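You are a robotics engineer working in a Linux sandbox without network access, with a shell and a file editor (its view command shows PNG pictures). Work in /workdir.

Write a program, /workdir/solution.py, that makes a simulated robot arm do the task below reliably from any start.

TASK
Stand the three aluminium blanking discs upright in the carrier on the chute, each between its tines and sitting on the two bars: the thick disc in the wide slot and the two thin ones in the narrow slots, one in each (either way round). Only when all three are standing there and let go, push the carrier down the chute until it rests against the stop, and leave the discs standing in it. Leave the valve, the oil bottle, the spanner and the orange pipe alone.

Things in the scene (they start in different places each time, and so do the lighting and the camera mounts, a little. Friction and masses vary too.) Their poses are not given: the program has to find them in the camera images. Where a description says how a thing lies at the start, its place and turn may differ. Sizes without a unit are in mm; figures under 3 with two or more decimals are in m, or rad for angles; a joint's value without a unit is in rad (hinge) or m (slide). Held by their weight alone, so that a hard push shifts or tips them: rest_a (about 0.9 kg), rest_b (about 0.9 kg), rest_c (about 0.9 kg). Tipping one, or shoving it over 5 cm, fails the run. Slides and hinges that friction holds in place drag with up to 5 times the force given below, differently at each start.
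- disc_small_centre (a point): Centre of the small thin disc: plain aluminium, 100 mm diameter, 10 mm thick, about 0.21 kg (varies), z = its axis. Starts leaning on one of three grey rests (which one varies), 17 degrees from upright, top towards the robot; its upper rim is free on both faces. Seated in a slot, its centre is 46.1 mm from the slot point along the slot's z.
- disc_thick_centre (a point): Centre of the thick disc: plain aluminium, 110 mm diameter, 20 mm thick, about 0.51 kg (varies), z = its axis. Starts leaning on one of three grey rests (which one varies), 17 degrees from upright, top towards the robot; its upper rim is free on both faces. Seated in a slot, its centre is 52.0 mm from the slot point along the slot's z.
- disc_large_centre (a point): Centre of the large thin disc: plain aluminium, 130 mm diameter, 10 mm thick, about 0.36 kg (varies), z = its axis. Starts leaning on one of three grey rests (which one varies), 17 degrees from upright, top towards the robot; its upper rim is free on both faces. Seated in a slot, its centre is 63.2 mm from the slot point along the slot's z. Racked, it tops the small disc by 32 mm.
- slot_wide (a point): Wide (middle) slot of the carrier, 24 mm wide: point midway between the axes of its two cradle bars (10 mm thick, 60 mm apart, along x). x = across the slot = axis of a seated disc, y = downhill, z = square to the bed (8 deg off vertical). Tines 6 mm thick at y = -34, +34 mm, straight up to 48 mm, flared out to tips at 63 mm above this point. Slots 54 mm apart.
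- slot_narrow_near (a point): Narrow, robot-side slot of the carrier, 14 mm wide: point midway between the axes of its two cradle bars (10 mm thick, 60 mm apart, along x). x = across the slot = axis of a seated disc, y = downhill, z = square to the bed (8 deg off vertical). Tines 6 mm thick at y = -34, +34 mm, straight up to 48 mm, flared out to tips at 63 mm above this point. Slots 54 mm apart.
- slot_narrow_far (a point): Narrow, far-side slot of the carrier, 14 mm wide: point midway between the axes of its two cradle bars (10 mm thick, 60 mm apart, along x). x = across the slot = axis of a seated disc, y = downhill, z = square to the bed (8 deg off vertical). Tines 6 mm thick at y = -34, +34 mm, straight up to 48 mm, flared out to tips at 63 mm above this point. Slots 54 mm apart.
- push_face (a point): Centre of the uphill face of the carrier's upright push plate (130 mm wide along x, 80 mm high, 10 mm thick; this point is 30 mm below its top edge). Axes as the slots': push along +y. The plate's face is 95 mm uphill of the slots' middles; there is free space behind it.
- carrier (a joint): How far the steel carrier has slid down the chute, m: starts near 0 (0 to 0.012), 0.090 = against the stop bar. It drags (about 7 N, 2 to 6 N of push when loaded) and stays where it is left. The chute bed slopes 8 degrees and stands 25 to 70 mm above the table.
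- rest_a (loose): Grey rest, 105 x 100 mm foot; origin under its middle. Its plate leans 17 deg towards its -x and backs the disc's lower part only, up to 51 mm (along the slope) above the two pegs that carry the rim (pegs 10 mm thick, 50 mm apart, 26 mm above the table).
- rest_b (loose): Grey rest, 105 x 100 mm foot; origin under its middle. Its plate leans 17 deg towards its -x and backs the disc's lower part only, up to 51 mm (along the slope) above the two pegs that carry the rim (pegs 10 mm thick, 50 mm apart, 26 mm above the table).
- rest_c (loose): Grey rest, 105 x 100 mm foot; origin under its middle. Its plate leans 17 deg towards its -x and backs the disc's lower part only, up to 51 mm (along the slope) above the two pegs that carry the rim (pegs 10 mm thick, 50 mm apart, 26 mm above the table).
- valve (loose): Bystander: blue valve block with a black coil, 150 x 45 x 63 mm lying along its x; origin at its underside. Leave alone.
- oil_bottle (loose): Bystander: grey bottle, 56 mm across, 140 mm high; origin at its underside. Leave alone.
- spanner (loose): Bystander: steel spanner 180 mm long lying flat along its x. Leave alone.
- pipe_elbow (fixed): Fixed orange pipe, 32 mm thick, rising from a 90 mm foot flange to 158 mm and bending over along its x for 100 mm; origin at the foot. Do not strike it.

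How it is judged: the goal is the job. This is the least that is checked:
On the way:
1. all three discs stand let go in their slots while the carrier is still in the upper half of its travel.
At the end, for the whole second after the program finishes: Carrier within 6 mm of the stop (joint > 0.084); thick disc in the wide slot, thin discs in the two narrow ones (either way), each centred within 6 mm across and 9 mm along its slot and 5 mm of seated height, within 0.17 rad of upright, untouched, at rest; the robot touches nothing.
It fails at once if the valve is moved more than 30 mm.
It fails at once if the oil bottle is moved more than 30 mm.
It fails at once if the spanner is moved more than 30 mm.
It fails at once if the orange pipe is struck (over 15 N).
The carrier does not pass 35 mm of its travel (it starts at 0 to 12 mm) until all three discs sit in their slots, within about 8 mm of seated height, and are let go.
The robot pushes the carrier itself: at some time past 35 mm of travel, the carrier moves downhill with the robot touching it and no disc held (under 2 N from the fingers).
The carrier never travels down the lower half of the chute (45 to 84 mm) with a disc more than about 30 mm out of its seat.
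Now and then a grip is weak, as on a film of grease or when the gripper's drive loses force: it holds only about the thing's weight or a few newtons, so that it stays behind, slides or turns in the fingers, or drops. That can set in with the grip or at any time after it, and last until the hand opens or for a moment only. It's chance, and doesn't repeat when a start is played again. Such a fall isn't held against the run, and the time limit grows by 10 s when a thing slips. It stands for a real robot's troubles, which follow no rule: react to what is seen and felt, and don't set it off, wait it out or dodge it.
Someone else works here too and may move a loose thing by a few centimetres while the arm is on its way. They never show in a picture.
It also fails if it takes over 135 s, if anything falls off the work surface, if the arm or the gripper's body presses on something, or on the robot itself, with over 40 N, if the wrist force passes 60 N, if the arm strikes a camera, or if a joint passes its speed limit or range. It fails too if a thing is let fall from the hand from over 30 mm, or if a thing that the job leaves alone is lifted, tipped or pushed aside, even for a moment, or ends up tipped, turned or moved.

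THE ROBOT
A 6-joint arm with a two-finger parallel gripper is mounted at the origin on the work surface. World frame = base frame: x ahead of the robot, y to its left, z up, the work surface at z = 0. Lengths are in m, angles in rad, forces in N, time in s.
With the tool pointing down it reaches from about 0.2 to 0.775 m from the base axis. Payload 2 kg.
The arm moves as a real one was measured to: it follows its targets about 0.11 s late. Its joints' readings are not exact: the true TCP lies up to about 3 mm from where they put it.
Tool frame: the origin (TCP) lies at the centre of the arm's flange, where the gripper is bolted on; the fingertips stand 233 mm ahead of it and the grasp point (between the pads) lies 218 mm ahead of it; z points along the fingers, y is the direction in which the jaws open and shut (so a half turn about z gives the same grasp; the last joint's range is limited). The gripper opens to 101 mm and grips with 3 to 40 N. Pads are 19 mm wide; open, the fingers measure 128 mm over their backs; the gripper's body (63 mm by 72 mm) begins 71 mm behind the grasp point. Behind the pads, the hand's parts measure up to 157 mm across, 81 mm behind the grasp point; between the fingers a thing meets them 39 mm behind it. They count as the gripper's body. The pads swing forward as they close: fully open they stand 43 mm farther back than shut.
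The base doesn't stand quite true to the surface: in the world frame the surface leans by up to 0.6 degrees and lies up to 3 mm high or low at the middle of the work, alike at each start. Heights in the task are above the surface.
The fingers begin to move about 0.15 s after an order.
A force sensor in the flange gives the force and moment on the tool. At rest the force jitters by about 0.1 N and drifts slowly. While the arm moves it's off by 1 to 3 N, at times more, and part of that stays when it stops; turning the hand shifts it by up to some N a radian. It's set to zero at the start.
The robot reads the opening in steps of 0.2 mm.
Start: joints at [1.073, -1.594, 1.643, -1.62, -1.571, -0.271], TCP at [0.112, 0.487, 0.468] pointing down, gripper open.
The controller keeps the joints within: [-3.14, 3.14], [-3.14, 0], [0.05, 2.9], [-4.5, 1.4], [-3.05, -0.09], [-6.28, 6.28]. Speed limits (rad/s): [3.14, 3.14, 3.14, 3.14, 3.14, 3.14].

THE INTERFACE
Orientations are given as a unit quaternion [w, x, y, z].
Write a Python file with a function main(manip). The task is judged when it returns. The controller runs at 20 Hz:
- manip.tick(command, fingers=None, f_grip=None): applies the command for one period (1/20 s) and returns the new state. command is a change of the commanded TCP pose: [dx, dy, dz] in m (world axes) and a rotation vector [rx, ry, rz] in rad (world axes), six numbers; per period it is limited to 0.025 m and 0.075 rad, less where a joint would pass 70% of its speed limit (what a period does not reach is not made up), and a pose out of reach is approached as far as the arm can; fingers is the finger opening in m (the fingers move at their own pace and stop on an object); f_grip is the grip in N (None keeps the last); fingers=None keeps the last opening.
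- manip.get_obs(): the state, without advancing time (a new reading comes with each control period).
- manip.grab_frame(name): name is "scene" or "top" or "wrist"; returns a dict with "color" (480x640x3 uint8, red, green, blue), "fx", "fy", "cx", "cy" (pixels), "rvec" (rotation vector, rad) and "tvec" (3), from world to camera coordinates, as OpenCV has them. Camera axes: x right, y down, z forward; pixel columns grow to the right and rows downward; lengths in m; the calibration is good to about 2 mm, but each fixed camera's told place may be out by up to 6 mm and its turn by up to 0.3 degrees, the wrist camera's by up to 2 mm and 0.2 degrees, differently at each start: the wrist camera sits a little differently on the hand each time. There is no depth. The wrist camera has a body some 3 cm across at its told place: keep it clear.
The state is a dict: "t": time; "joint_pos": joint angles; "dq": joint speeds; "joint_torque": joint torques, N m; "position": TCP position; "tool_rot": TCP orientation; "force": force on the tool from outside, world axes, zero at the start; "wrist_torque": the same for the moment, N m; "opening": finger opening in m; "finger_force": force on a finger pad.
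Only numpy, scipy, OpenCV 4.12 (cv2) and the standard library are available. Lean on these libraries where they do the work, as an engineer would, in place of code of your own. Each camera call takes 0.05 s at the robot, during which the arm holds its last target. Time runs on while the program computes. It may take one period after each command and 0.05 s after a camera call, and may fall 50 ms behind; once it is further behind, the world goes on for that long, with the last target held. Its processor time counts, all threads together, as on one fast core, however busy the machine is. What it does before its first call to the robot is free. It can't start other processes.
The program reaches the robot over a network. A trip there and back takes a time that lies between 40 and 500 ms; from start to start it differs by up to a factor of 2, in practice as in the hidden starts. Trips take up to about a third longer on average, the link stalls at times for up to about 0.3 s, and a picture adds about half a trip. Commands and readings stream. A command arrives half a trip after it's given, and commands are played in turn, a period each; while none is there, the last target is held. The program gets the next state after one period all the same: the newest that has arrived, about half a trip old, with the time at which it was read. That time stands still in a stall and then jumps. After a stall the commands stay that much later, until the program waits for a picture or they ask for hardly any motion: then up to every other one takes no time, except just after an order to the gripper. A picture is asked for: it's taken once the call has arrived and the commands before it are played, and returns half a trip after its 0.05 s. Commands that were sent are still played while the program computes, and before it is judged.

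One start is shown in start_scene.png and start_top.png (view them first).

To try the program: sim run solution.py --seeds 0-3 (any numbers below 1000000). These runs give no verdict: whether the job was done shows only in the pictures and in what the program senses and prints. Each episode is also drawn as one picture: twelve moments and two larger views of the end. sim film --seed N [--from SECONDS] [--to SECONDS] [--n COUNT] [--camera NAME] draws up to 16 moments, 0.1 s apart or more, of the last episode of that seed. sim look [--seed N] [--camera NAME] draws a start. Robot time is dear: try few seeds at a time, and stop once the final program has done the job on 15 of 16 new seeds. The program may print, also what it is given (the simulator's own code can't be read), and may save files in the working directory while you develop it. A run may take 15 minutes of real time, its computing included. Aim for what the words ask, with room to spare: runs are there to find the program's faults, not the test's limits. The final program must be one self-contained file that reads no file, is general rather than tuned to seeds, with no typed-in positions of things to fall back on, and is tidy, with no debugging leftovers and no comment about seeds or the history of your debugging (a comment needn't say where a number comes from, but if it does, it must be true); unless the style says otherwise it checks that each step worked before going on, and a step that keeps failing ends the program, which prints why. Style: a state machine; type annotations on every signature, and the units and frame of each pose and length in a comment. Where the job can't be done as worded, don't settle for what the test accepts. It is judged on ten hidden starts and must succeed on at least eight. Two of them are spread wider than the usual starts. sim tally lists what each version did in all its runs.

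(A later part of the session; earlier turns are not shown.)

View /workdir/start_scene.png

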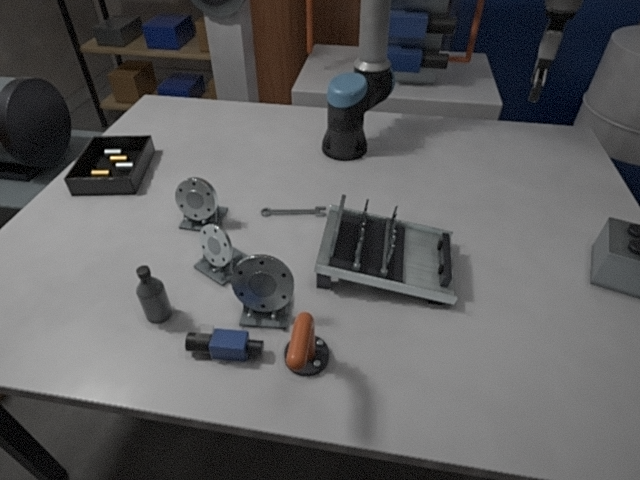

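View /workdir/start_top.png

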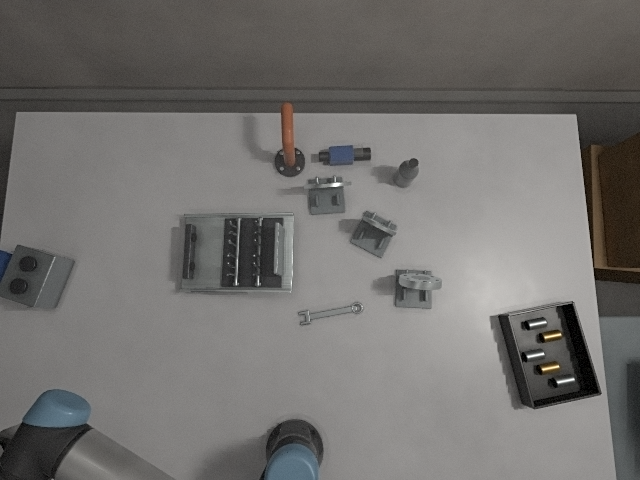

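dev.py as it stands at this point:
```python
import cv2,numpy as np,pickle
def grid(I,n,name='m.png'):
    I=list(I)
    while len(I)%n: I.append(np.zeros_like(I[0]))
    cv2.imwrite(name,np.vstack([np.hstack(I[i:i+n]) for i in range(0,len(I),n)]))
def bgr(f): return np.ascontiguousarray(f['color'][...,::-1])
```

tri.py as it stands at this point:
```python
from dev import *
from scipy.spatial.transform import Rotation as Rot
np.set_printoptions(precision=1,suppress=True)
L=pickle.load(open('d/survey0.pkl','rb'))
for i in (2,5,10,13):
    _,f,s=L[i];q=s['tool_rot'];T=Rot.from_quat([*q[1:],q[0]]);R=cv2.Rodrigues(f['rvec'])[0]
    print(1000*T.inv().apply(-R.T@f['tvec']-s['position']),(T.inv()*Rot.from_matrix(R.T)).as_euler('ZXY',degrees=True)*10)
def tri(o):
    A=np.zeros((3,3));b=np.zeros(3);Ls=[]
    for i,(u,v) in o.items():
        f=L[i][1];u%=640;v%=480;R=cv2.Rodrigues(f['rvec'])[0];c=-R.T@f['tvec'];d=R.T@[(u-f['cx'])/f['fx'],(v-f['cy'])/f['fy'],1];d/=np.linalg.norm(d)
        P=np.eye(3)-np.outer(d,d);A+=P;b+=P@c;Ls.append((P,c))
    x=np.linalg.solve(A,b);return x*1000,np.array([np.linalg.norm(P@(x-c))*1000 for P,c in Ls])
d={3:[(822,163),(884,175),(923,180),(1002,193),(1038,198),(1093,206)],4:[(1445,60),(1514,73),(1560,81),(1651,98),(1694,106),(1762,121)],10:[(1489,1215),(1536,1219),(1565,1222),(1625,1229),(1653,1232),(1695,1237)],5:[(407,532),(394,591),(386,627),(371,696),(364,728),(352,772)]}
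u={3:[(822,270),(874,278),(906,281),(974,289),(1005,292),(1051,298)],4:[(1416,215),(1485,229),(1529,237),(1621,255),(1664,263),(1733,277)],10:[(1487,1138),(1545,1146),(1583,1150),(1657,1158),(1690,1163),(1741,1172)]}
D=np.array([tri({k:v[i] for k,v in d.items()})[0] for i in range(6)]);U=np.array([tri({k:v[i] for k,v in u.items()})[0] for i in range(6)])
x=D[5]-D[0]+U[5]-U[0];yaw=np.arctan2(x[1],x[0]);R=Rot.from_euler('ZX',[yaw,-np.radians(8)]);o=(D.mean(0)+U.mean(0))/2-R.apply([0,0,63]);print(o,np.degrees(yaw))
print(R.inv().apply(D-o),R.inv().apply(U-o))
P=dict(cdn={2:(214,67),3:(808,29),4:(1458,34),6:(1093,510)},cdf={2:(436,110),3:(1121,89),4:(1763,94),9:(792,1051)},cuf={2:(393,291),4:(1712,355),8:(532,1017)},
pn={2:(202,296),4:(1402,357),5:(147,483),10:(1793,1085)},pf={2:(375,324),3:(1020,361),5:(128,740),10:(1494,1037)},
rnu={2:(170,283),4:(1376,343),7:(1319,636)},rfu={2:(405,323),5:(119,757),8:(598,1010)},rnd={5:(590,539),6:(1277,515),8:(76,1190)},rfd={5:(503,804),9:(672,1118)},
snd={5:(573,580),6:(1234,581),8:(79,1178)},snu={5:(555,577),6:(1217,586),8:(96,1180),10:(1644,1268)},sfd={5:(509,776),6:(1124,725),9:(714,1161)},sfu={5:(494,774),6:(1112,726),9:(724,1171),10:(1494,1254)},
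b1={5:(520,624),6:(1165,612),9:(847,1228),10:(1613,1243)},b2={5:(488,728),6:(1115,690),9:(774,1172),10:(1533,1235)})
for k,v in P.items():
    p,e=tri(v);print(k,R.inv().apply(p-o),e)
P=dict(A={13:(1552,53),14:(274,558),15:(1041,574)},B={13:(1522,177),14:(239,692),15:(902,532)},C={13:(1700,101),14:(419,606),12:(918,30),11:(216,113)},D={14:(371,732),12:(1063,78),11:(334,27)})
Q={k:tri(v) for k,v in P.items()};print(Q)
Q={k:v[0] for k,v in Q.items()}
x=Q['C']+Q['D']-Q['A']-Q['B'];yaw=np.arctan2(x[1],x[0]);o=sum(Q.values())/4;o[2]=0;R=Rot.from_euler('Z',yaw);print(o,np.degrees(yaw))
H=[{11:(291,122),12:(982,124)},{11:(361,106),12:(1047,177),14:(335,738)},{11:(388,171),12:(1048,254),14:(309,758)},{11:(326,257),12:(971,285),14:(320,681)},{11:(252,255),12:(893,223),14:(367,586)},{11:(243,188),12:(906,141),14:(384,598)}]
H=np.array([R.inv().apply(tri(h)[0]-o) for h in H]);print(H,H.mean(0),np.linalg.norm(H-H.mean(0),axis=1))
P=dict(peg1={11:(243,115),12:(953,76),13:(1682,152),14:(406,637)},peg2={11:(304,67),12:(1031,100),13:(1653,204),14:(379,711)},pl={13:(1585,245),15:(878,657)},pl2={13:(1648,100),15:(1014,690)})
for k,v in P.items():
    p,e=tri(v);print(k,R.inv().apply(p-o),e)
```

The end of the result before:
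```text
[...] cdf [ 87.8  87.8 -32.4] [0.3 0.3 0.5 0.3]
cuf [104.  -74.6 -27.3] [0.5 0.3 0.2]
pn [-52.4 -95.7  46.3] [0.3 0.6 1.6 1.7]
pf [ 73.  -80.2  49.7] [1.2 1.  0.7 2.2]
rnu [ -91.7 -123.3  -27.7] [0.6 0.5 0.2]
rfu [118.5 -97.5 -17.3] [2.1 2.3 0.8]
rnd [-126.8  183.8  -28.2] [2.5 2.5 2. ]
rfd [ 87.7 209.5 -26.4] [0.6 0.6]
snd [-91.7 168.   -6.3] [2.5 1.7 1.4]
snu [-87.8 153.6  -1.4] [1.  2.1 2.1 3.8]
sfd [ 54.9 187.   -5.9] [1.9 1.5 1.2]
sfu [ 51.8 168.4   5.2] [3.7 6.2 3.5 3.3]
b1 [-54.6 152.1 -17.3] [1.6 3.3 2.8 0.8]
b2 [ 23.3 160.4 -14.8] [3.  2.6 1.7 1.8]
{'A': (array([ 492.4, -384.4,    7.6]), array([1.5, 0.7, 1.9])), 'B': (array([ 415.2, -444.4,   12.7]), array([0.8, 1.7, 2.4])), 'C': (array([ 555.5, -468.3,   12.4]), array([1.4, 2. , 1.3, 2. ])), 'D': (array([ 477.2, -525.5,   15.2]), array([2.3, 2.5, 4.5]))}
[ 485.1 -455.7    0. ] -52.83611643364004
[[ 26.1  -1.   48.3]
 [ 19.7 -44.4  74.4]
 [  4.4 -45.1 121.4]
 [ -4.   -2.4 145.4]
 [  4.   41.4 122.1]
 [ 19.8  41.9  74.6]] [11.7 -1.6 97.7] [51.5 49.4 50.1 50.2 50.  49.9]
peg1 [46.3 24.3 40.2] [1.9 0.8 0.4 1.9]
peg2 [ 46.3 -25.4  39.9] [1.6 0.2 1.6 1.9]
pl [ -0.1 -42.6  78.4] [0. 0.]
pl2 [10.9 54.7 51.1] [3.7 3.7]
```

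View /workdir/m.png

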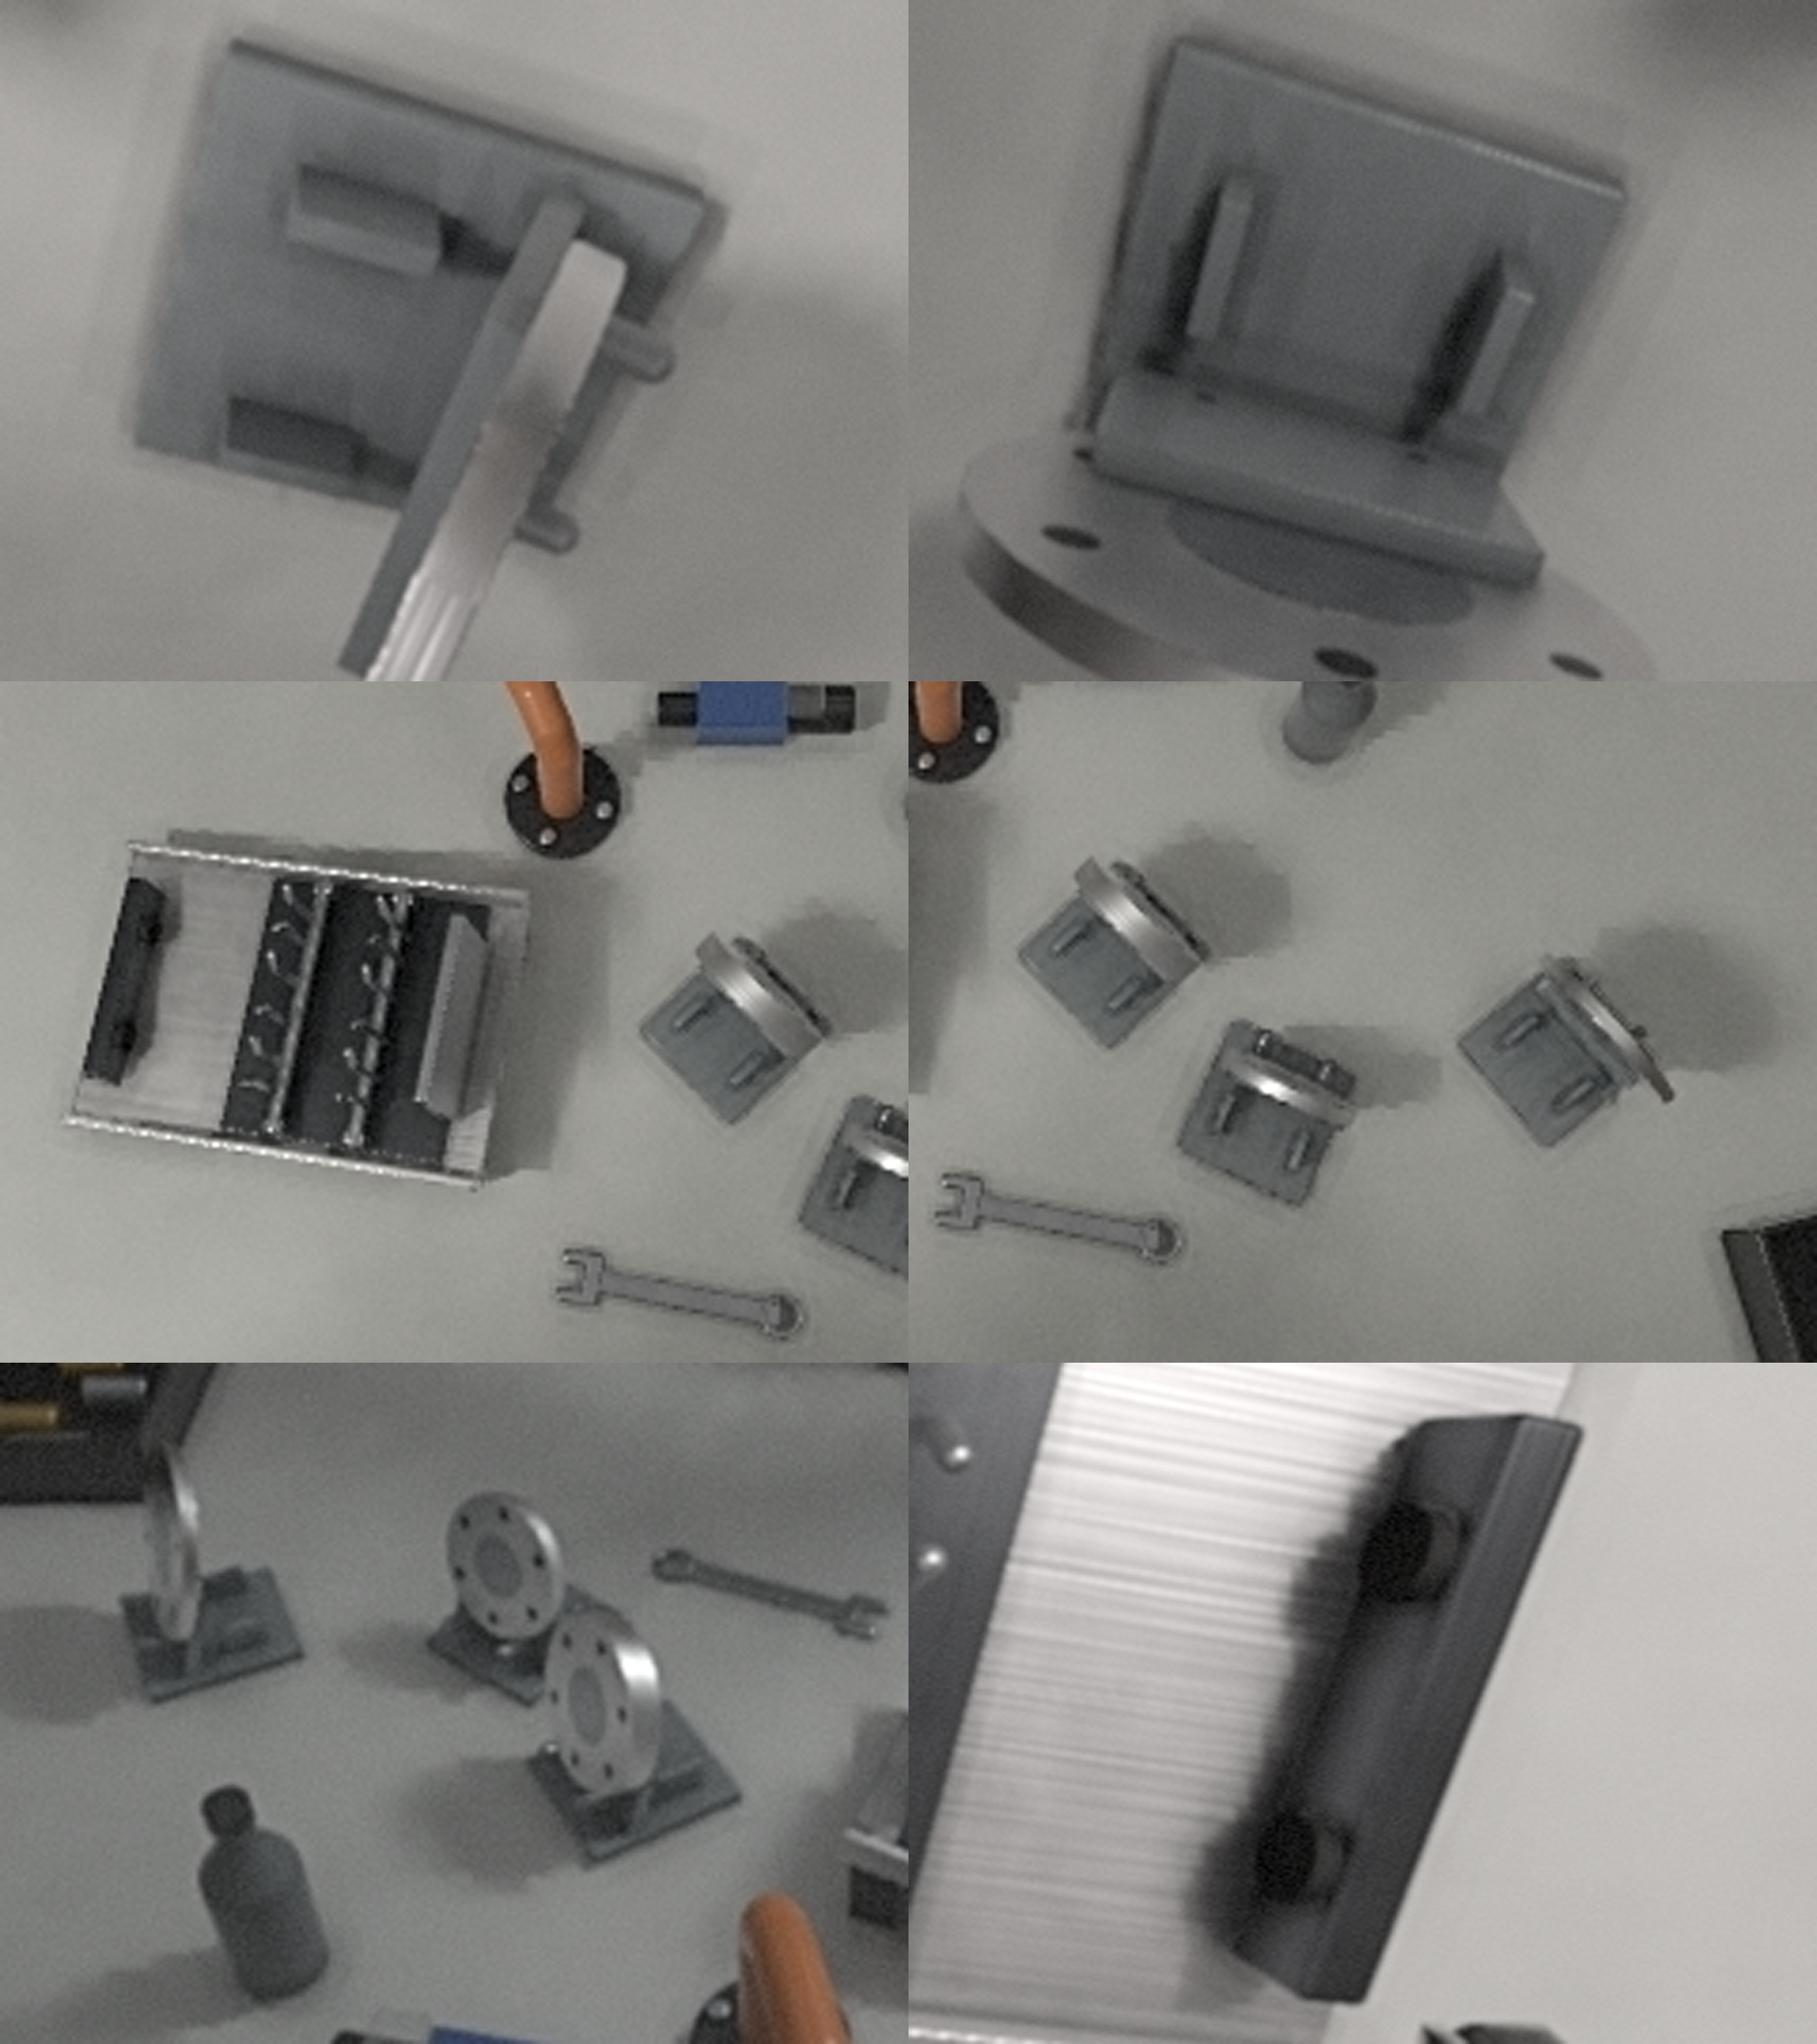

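```bash
cd /workdir; python3 - <<'E'
s=open('tri.py').read()
s=s.replace("def tri(o):","ERR=np.zeros(6)\ndef tri(o):").replace("c=-R.T@f['tvec'];d=R.T@[","c=-R.T@f['tvec']+R.T@ERR[:3]/1000;d=R.T@Rot.from_rotvec(ERR[3:]/573).as_matrix()@[")
s=s.replace("D=np.array([tri","""d[10]=d[10][::-1];u[10]=u[10][::-1]
H=[{11:(291,122),12:(982,124)},{11:(361,106),12:(1047,177),14:(335,738)},{11:(388,171),12:(1048,254),14:(309,758)},{11:(326,257),12:(971,285),14:(320,681)},{11:(252,255),12:(893,223),14:(367,586)},{11:(243,188),12:(906,141),14:(384,598)}]
from scipy.optimize import least_squares
def res(e):
    ERR[:]=e
    return np.concatenate([tri({k:v[i] for k,v in w.items()})[1] for i in range(6) for w in (d,u)]+[tri(h)[1] for h in H]+[e*.3])
print(np.std(res(np.zeros(6))));r=least_squares(res,np.zeros(6));print(r.x,np.sqrt(np.mean(res(r.x)**2)))
D=np.array([tri""",1)
open('tri.py','w').write(s)
E
python3 tri.py
```

```text
[ 90.5 -23.4  60. ] [ 899.3 -236.5    0.1]
[ 90.5 -23.4  60. ] [ 899.4 -236.5    0.1]
[ 90.5 -23.5  59.9] [ 899.  -236.5    0.2]
[ 90.5 -23.4  59.9] [ 899.6 -236.5   -0.1]
0.7015021197401345
[-1.7 -1.8  1.   0.5  0.7  0.9] 0.446687005992286
[570.4 154.2  74.5] -10.69968988432125
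[[-68.2  34.   62. ]
 [-38.5  33.6  63. ]
 [-19.4  33.9  63. ]
 [ 20.1  33.9  63.7]
 [ 38.8  34.1  63.9]
 [ 67.9  33.7  64.4]] [[-68.6 -33.5  62. ]
 [-39.  -34.4  62.1]
 [-20.4 -34.2  61.7]
 [ 19.8 -33.9  63. ]
 [ 39.  -33.5  63.3]
 [ 68.4 -33.8  63.9]]
cdn [-93.8  74.  -15.9] [0.9 0.5 0.7 0.7]
cdf [ 96.   74.9 -16.9] [0.7 1.4 0.7 1.1]
cuf [ 94.8 -89.7 -14.4] [0.6 0.4 0.4]
pn [-63.2 -93.8  63.9] [0.5 0.6 1.  0.3]
pf [ 64.2 -92.6  65.9] [0.3 0.4 0.7 0.3]
rnu [-106.2 -115.2   -6.2] [0.7 0.4 0.6]
rfu [ 107.2 -115.7   -5.6] [2.4 1.9 0.6]
rnd [-107.4  193.1   -9.7] [1.  2.8 2.4]
rfd [110.  195.8 -11.7] [0.5 0.5]
snd [-73.6 173.4  11.9] [1.1 1.9 1.2]
snu [-70.8 158.7  16.8] [1.6 2.2 1.7 4. ]
sfd [ 75.1 175.9  10.2] [0.7 1.5 1.4]
sfu [ 70.5 157.7  21.3] [3.1 6.3 4.2 3.8]
b1 [-37.8 153.2   0.4] [0.4 3.7 3.7 0.4]
b2 [ 40.8 152.9   1.8] [1.8 2.8 2.6 1.4]
{'A': (array([ 491.8, -383.5,    5. ]), array([1.3, 0.8, 0.8])), 'B': (array([ 414.3, -443.5,    9.9]), array([0.7, 0.7, 1. ])), 'C': (array([ 556. , -467.6,    8.8]), array([1. , 1.4, 0.9, 0.5])), 'D': (array([ 477.3, -525. ,   10.4]), array([1.7, 1.8, 3.3]))}
[ 484.9 -454.9    0. ] -52.481963673866396
[[ 27.5  -0.5  45.8]
 [ 19.5 -44.3  70.2]
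 [  3.9 -44.8 117.6]
 [ -4.3  -1.6 141.9]
 [  4.2  42.6 118.3]
 [ 20.2  43.   70.5]] [11.8 -0.9 94. ] [50.8 50.1 50.4 50.5 50.4 50.5]
peg1 [46.8 24.4 36.7] [0.9 0.4 0.8 2. ]
peg2 [ 46.4 -25.5  36.2] [0.1 0.5 0.7 1.1]
pl [ -0.2 -44.3  75.1] [0.7 0.7]
pl2 [11.7 53.6 47.5] [4.4 4.4]
```

```bash
cd /workdir; cat > probe.py <<'E'
import pickle, time
def main(manip):
    s=manip.get_obs()
    F={n:manip.grab_frame(n) for n in ("scene","top","wrist")}
    name='d/s_%d.pkl'%int(abs(F['top']['tvec'][0])*1e6); print(name)
    pickle.dump((s,F),open(name,'wb'))
E
sim run probe.py --seeds 1-10 | grep -v peaks | paste - - - ; cp d/p0_18069.pkl d/s_18069.pkl; python3 -c "
from dev import *
import glob
from scipy.spatial.transform import Rotation as Rot
I=[];J=[]
for n in sorted(glob.glob('d/s_*')):
    s,F=pickle.load(open(n,'rb'));I.append(bgr(F['scene']));J.append(cv2.resize(bgr(F['wrist'])[280:380,170:620],None,fx=2,fy=2))
    f=F['wrist'];q=s['tool_rot'];T=Rot.from_quat([*q[1:],q[0]]);R=cv2.Rodrigues(f['rvec'])[0]
    print(n,(1000*T.inv().apply(-R.T@f['tvec']-s['position'])).round(1),(T.inv()*Rot.from_matrix(R.T)).as_euler('ZXY',degrees=True).round(1),f['fx'],f['cx'],f['cy'])
grid(I,3);grid(J,2,'m2.png')"
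```

View /workdir/m.png

View /workdir/m2.png

```text
seed 1: ran (3.08 s)	  printed:	    d/s_5591.pkl
seed 2: ran (2.82 s)	  printed:	    d/s_30613.pkl
seed 3: ran (3.18 s)	  printed:	    d/s_18722.pkl
seed 4: ran (2.88 s)	  printed:	    d/s_64506.pkl
seed 5: ran (2.63 s)	  printed:	    d/s_21869.pkl
seed 6: ran (3.28 s)	  printed:	    d/s_41850.pkl
seed 7: ran (2.71 s)	  printed:	    d/s_70861.pkl
seed 8: ran (2.97 s)	  printed:	    d/s_54760.pkl
seed 9: ran (2.85 s)	  printed:	    d/s_1404.pkl
seed 10: ran (2.57 s)	  printed:	    d/s_50157.pkl
10 run		
d/s_1404.pkl [ 90.5 -23.4  59.9] [ 89.9 -23.6   0. ] 420.5414778849 316.75766569456005 236.11751962096432
d/s_18069.pkl [ 90.5 -23.4  59.9] [ 89.9 -23.6   0. ] 420.5414778849 316.75766569456005 236.11751962096432
d/s_18722.pkl [ 90.5 -23.4  59.9] [ 89.9 -23.6   0. ] 420.5414778849 316.75766569456005 236.11751962096432
d/s_21869.pkl [ 90.5 -23.4  59.9] [ 89.9 -23.6   0. ] 420.5414778849 316.75766569456005 236.11751962096432
d/s_30613.pkl [ 90.5 -23.4  59.9] [ 89.9 -23.6   0. ] 420.5414778849 316.75766569456005 236.11751962096432
d/s_41850.pkl [ 90.5 -23.4  59.9] [ 89.9 -23.6   0. ] 420.5414778849 316.75766569456005 236.11751962096432
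d/s_50157.pkl [ 90.5 -23.4  59.9] [ 89.9 -23.6   0. ] 420.5414778849 316.75766569456005 236.11751962096432
d/s_54760.pkl [ 90.5 -23.4  59.9] [ 89.9 -23.6   0. ] 420.5414778849 316.75766569456005 236.11751962096432
d/s_5591.pkl [ 90.5 -23.4  59.9] [ 89.9 -23.6   0. ] 420.5414778849 316.75766569456005 236.11751962096432
d/s_64506.pkl [ 90.5 -23.4  59.9] [ 89.9 -23.6   0. ] 420.5414778849 316.75766569456005 236.11751962096432
d/s_70861.pkl [ 90.5 -23.4  59.9] [ 89.9 -23.6   0. ] 420.5414778849 316.75766569456005 236.11751962096432
```

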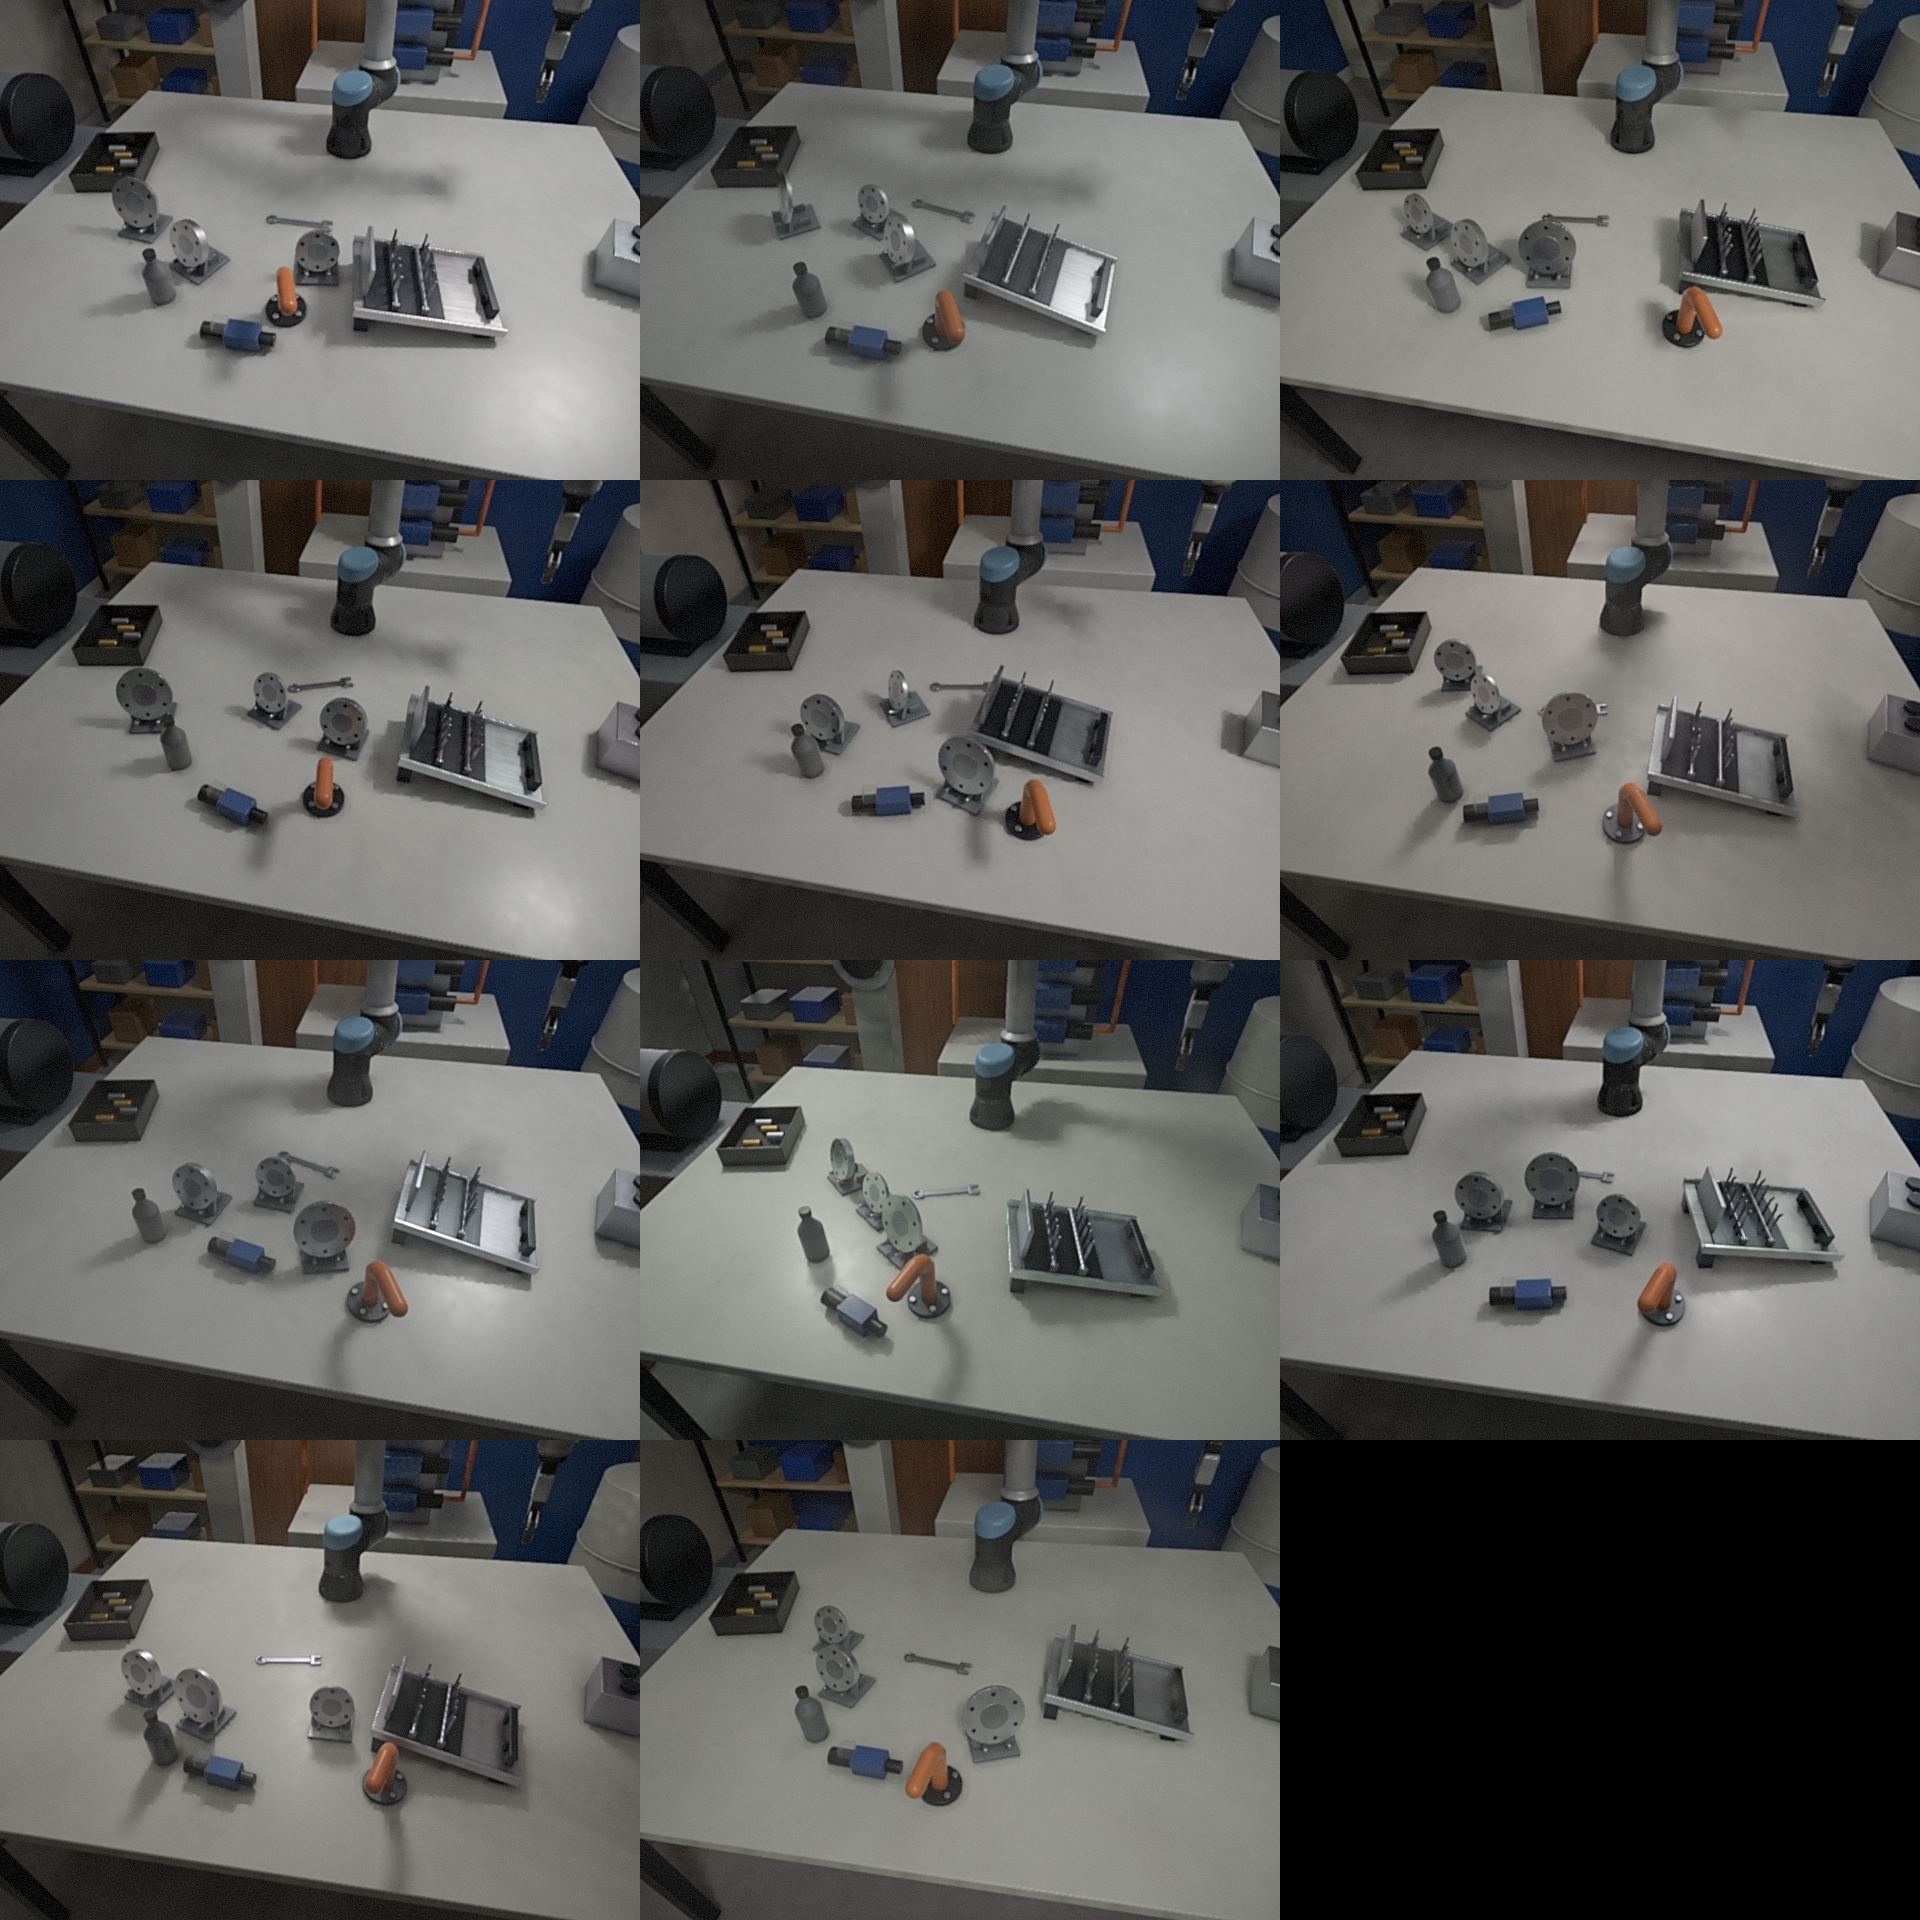

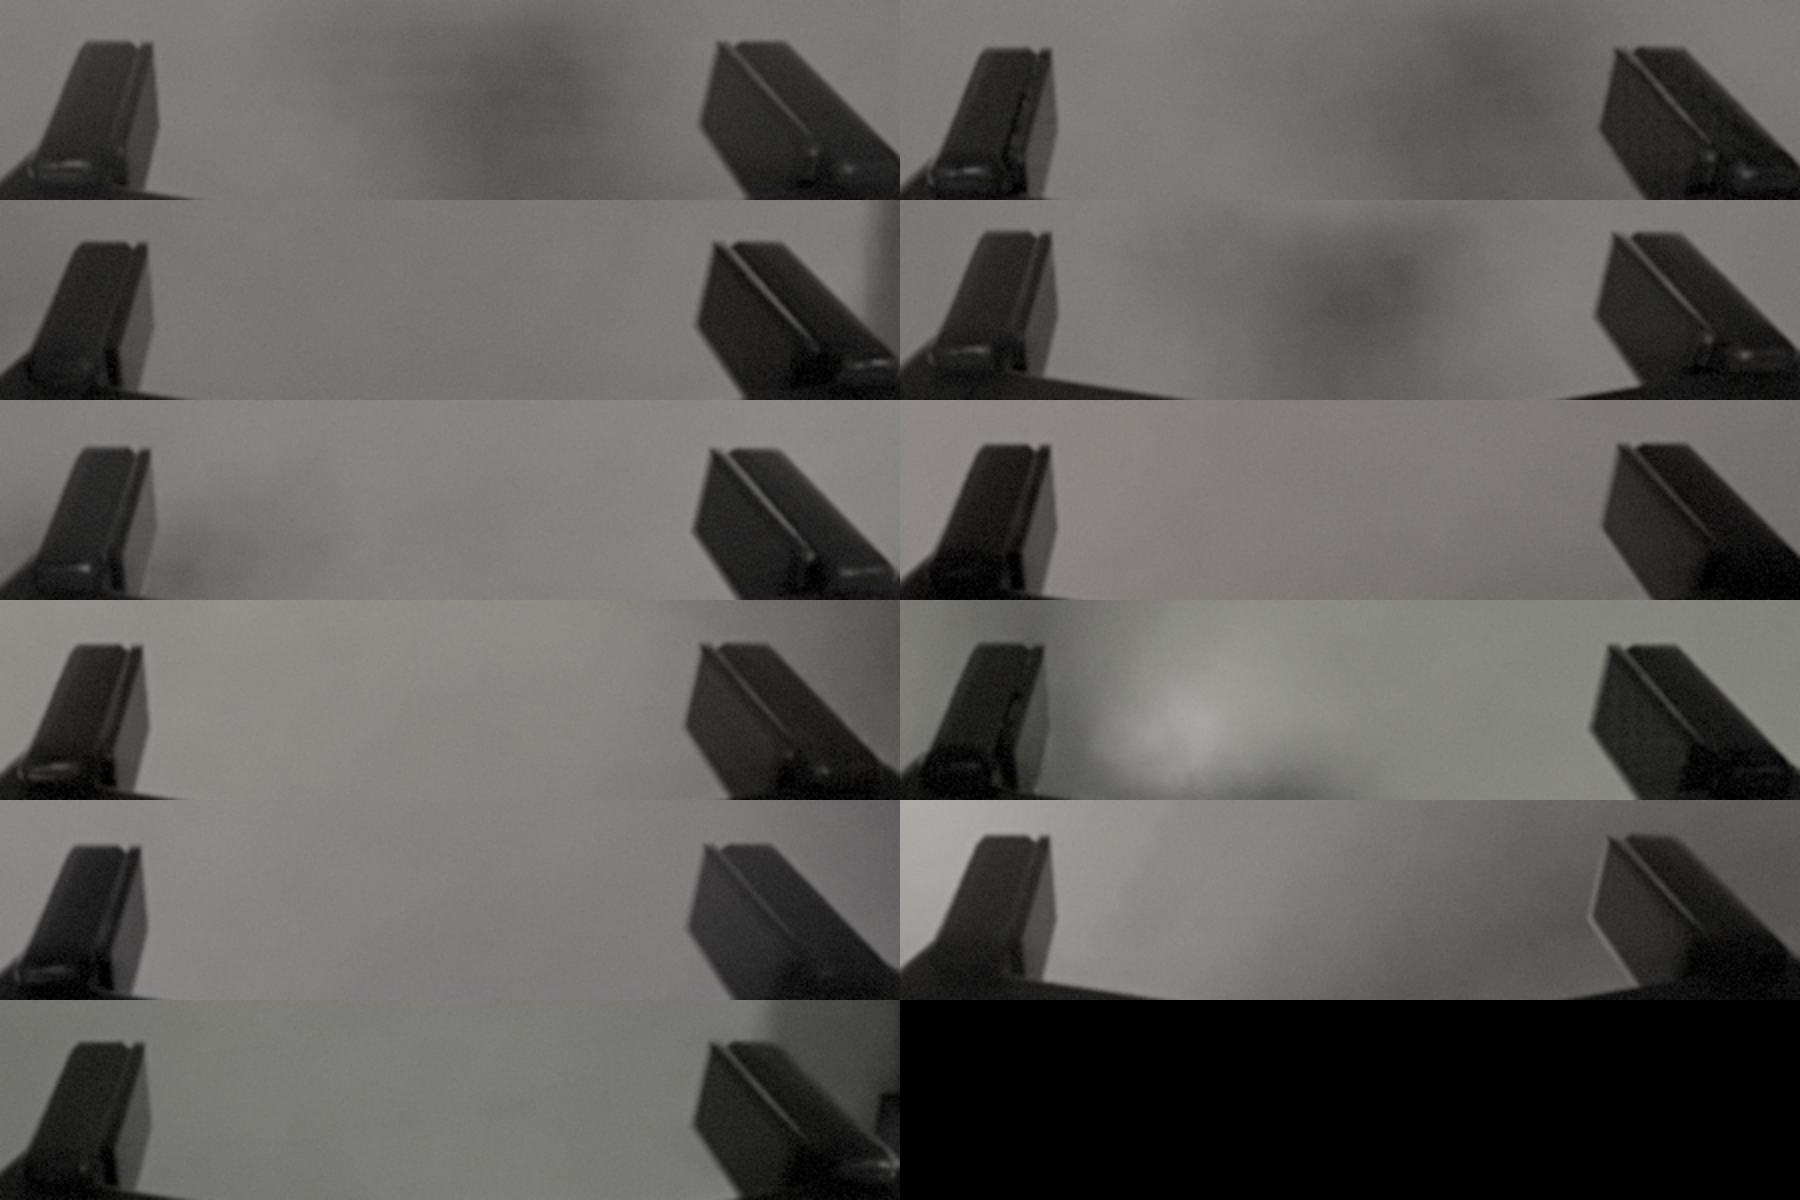

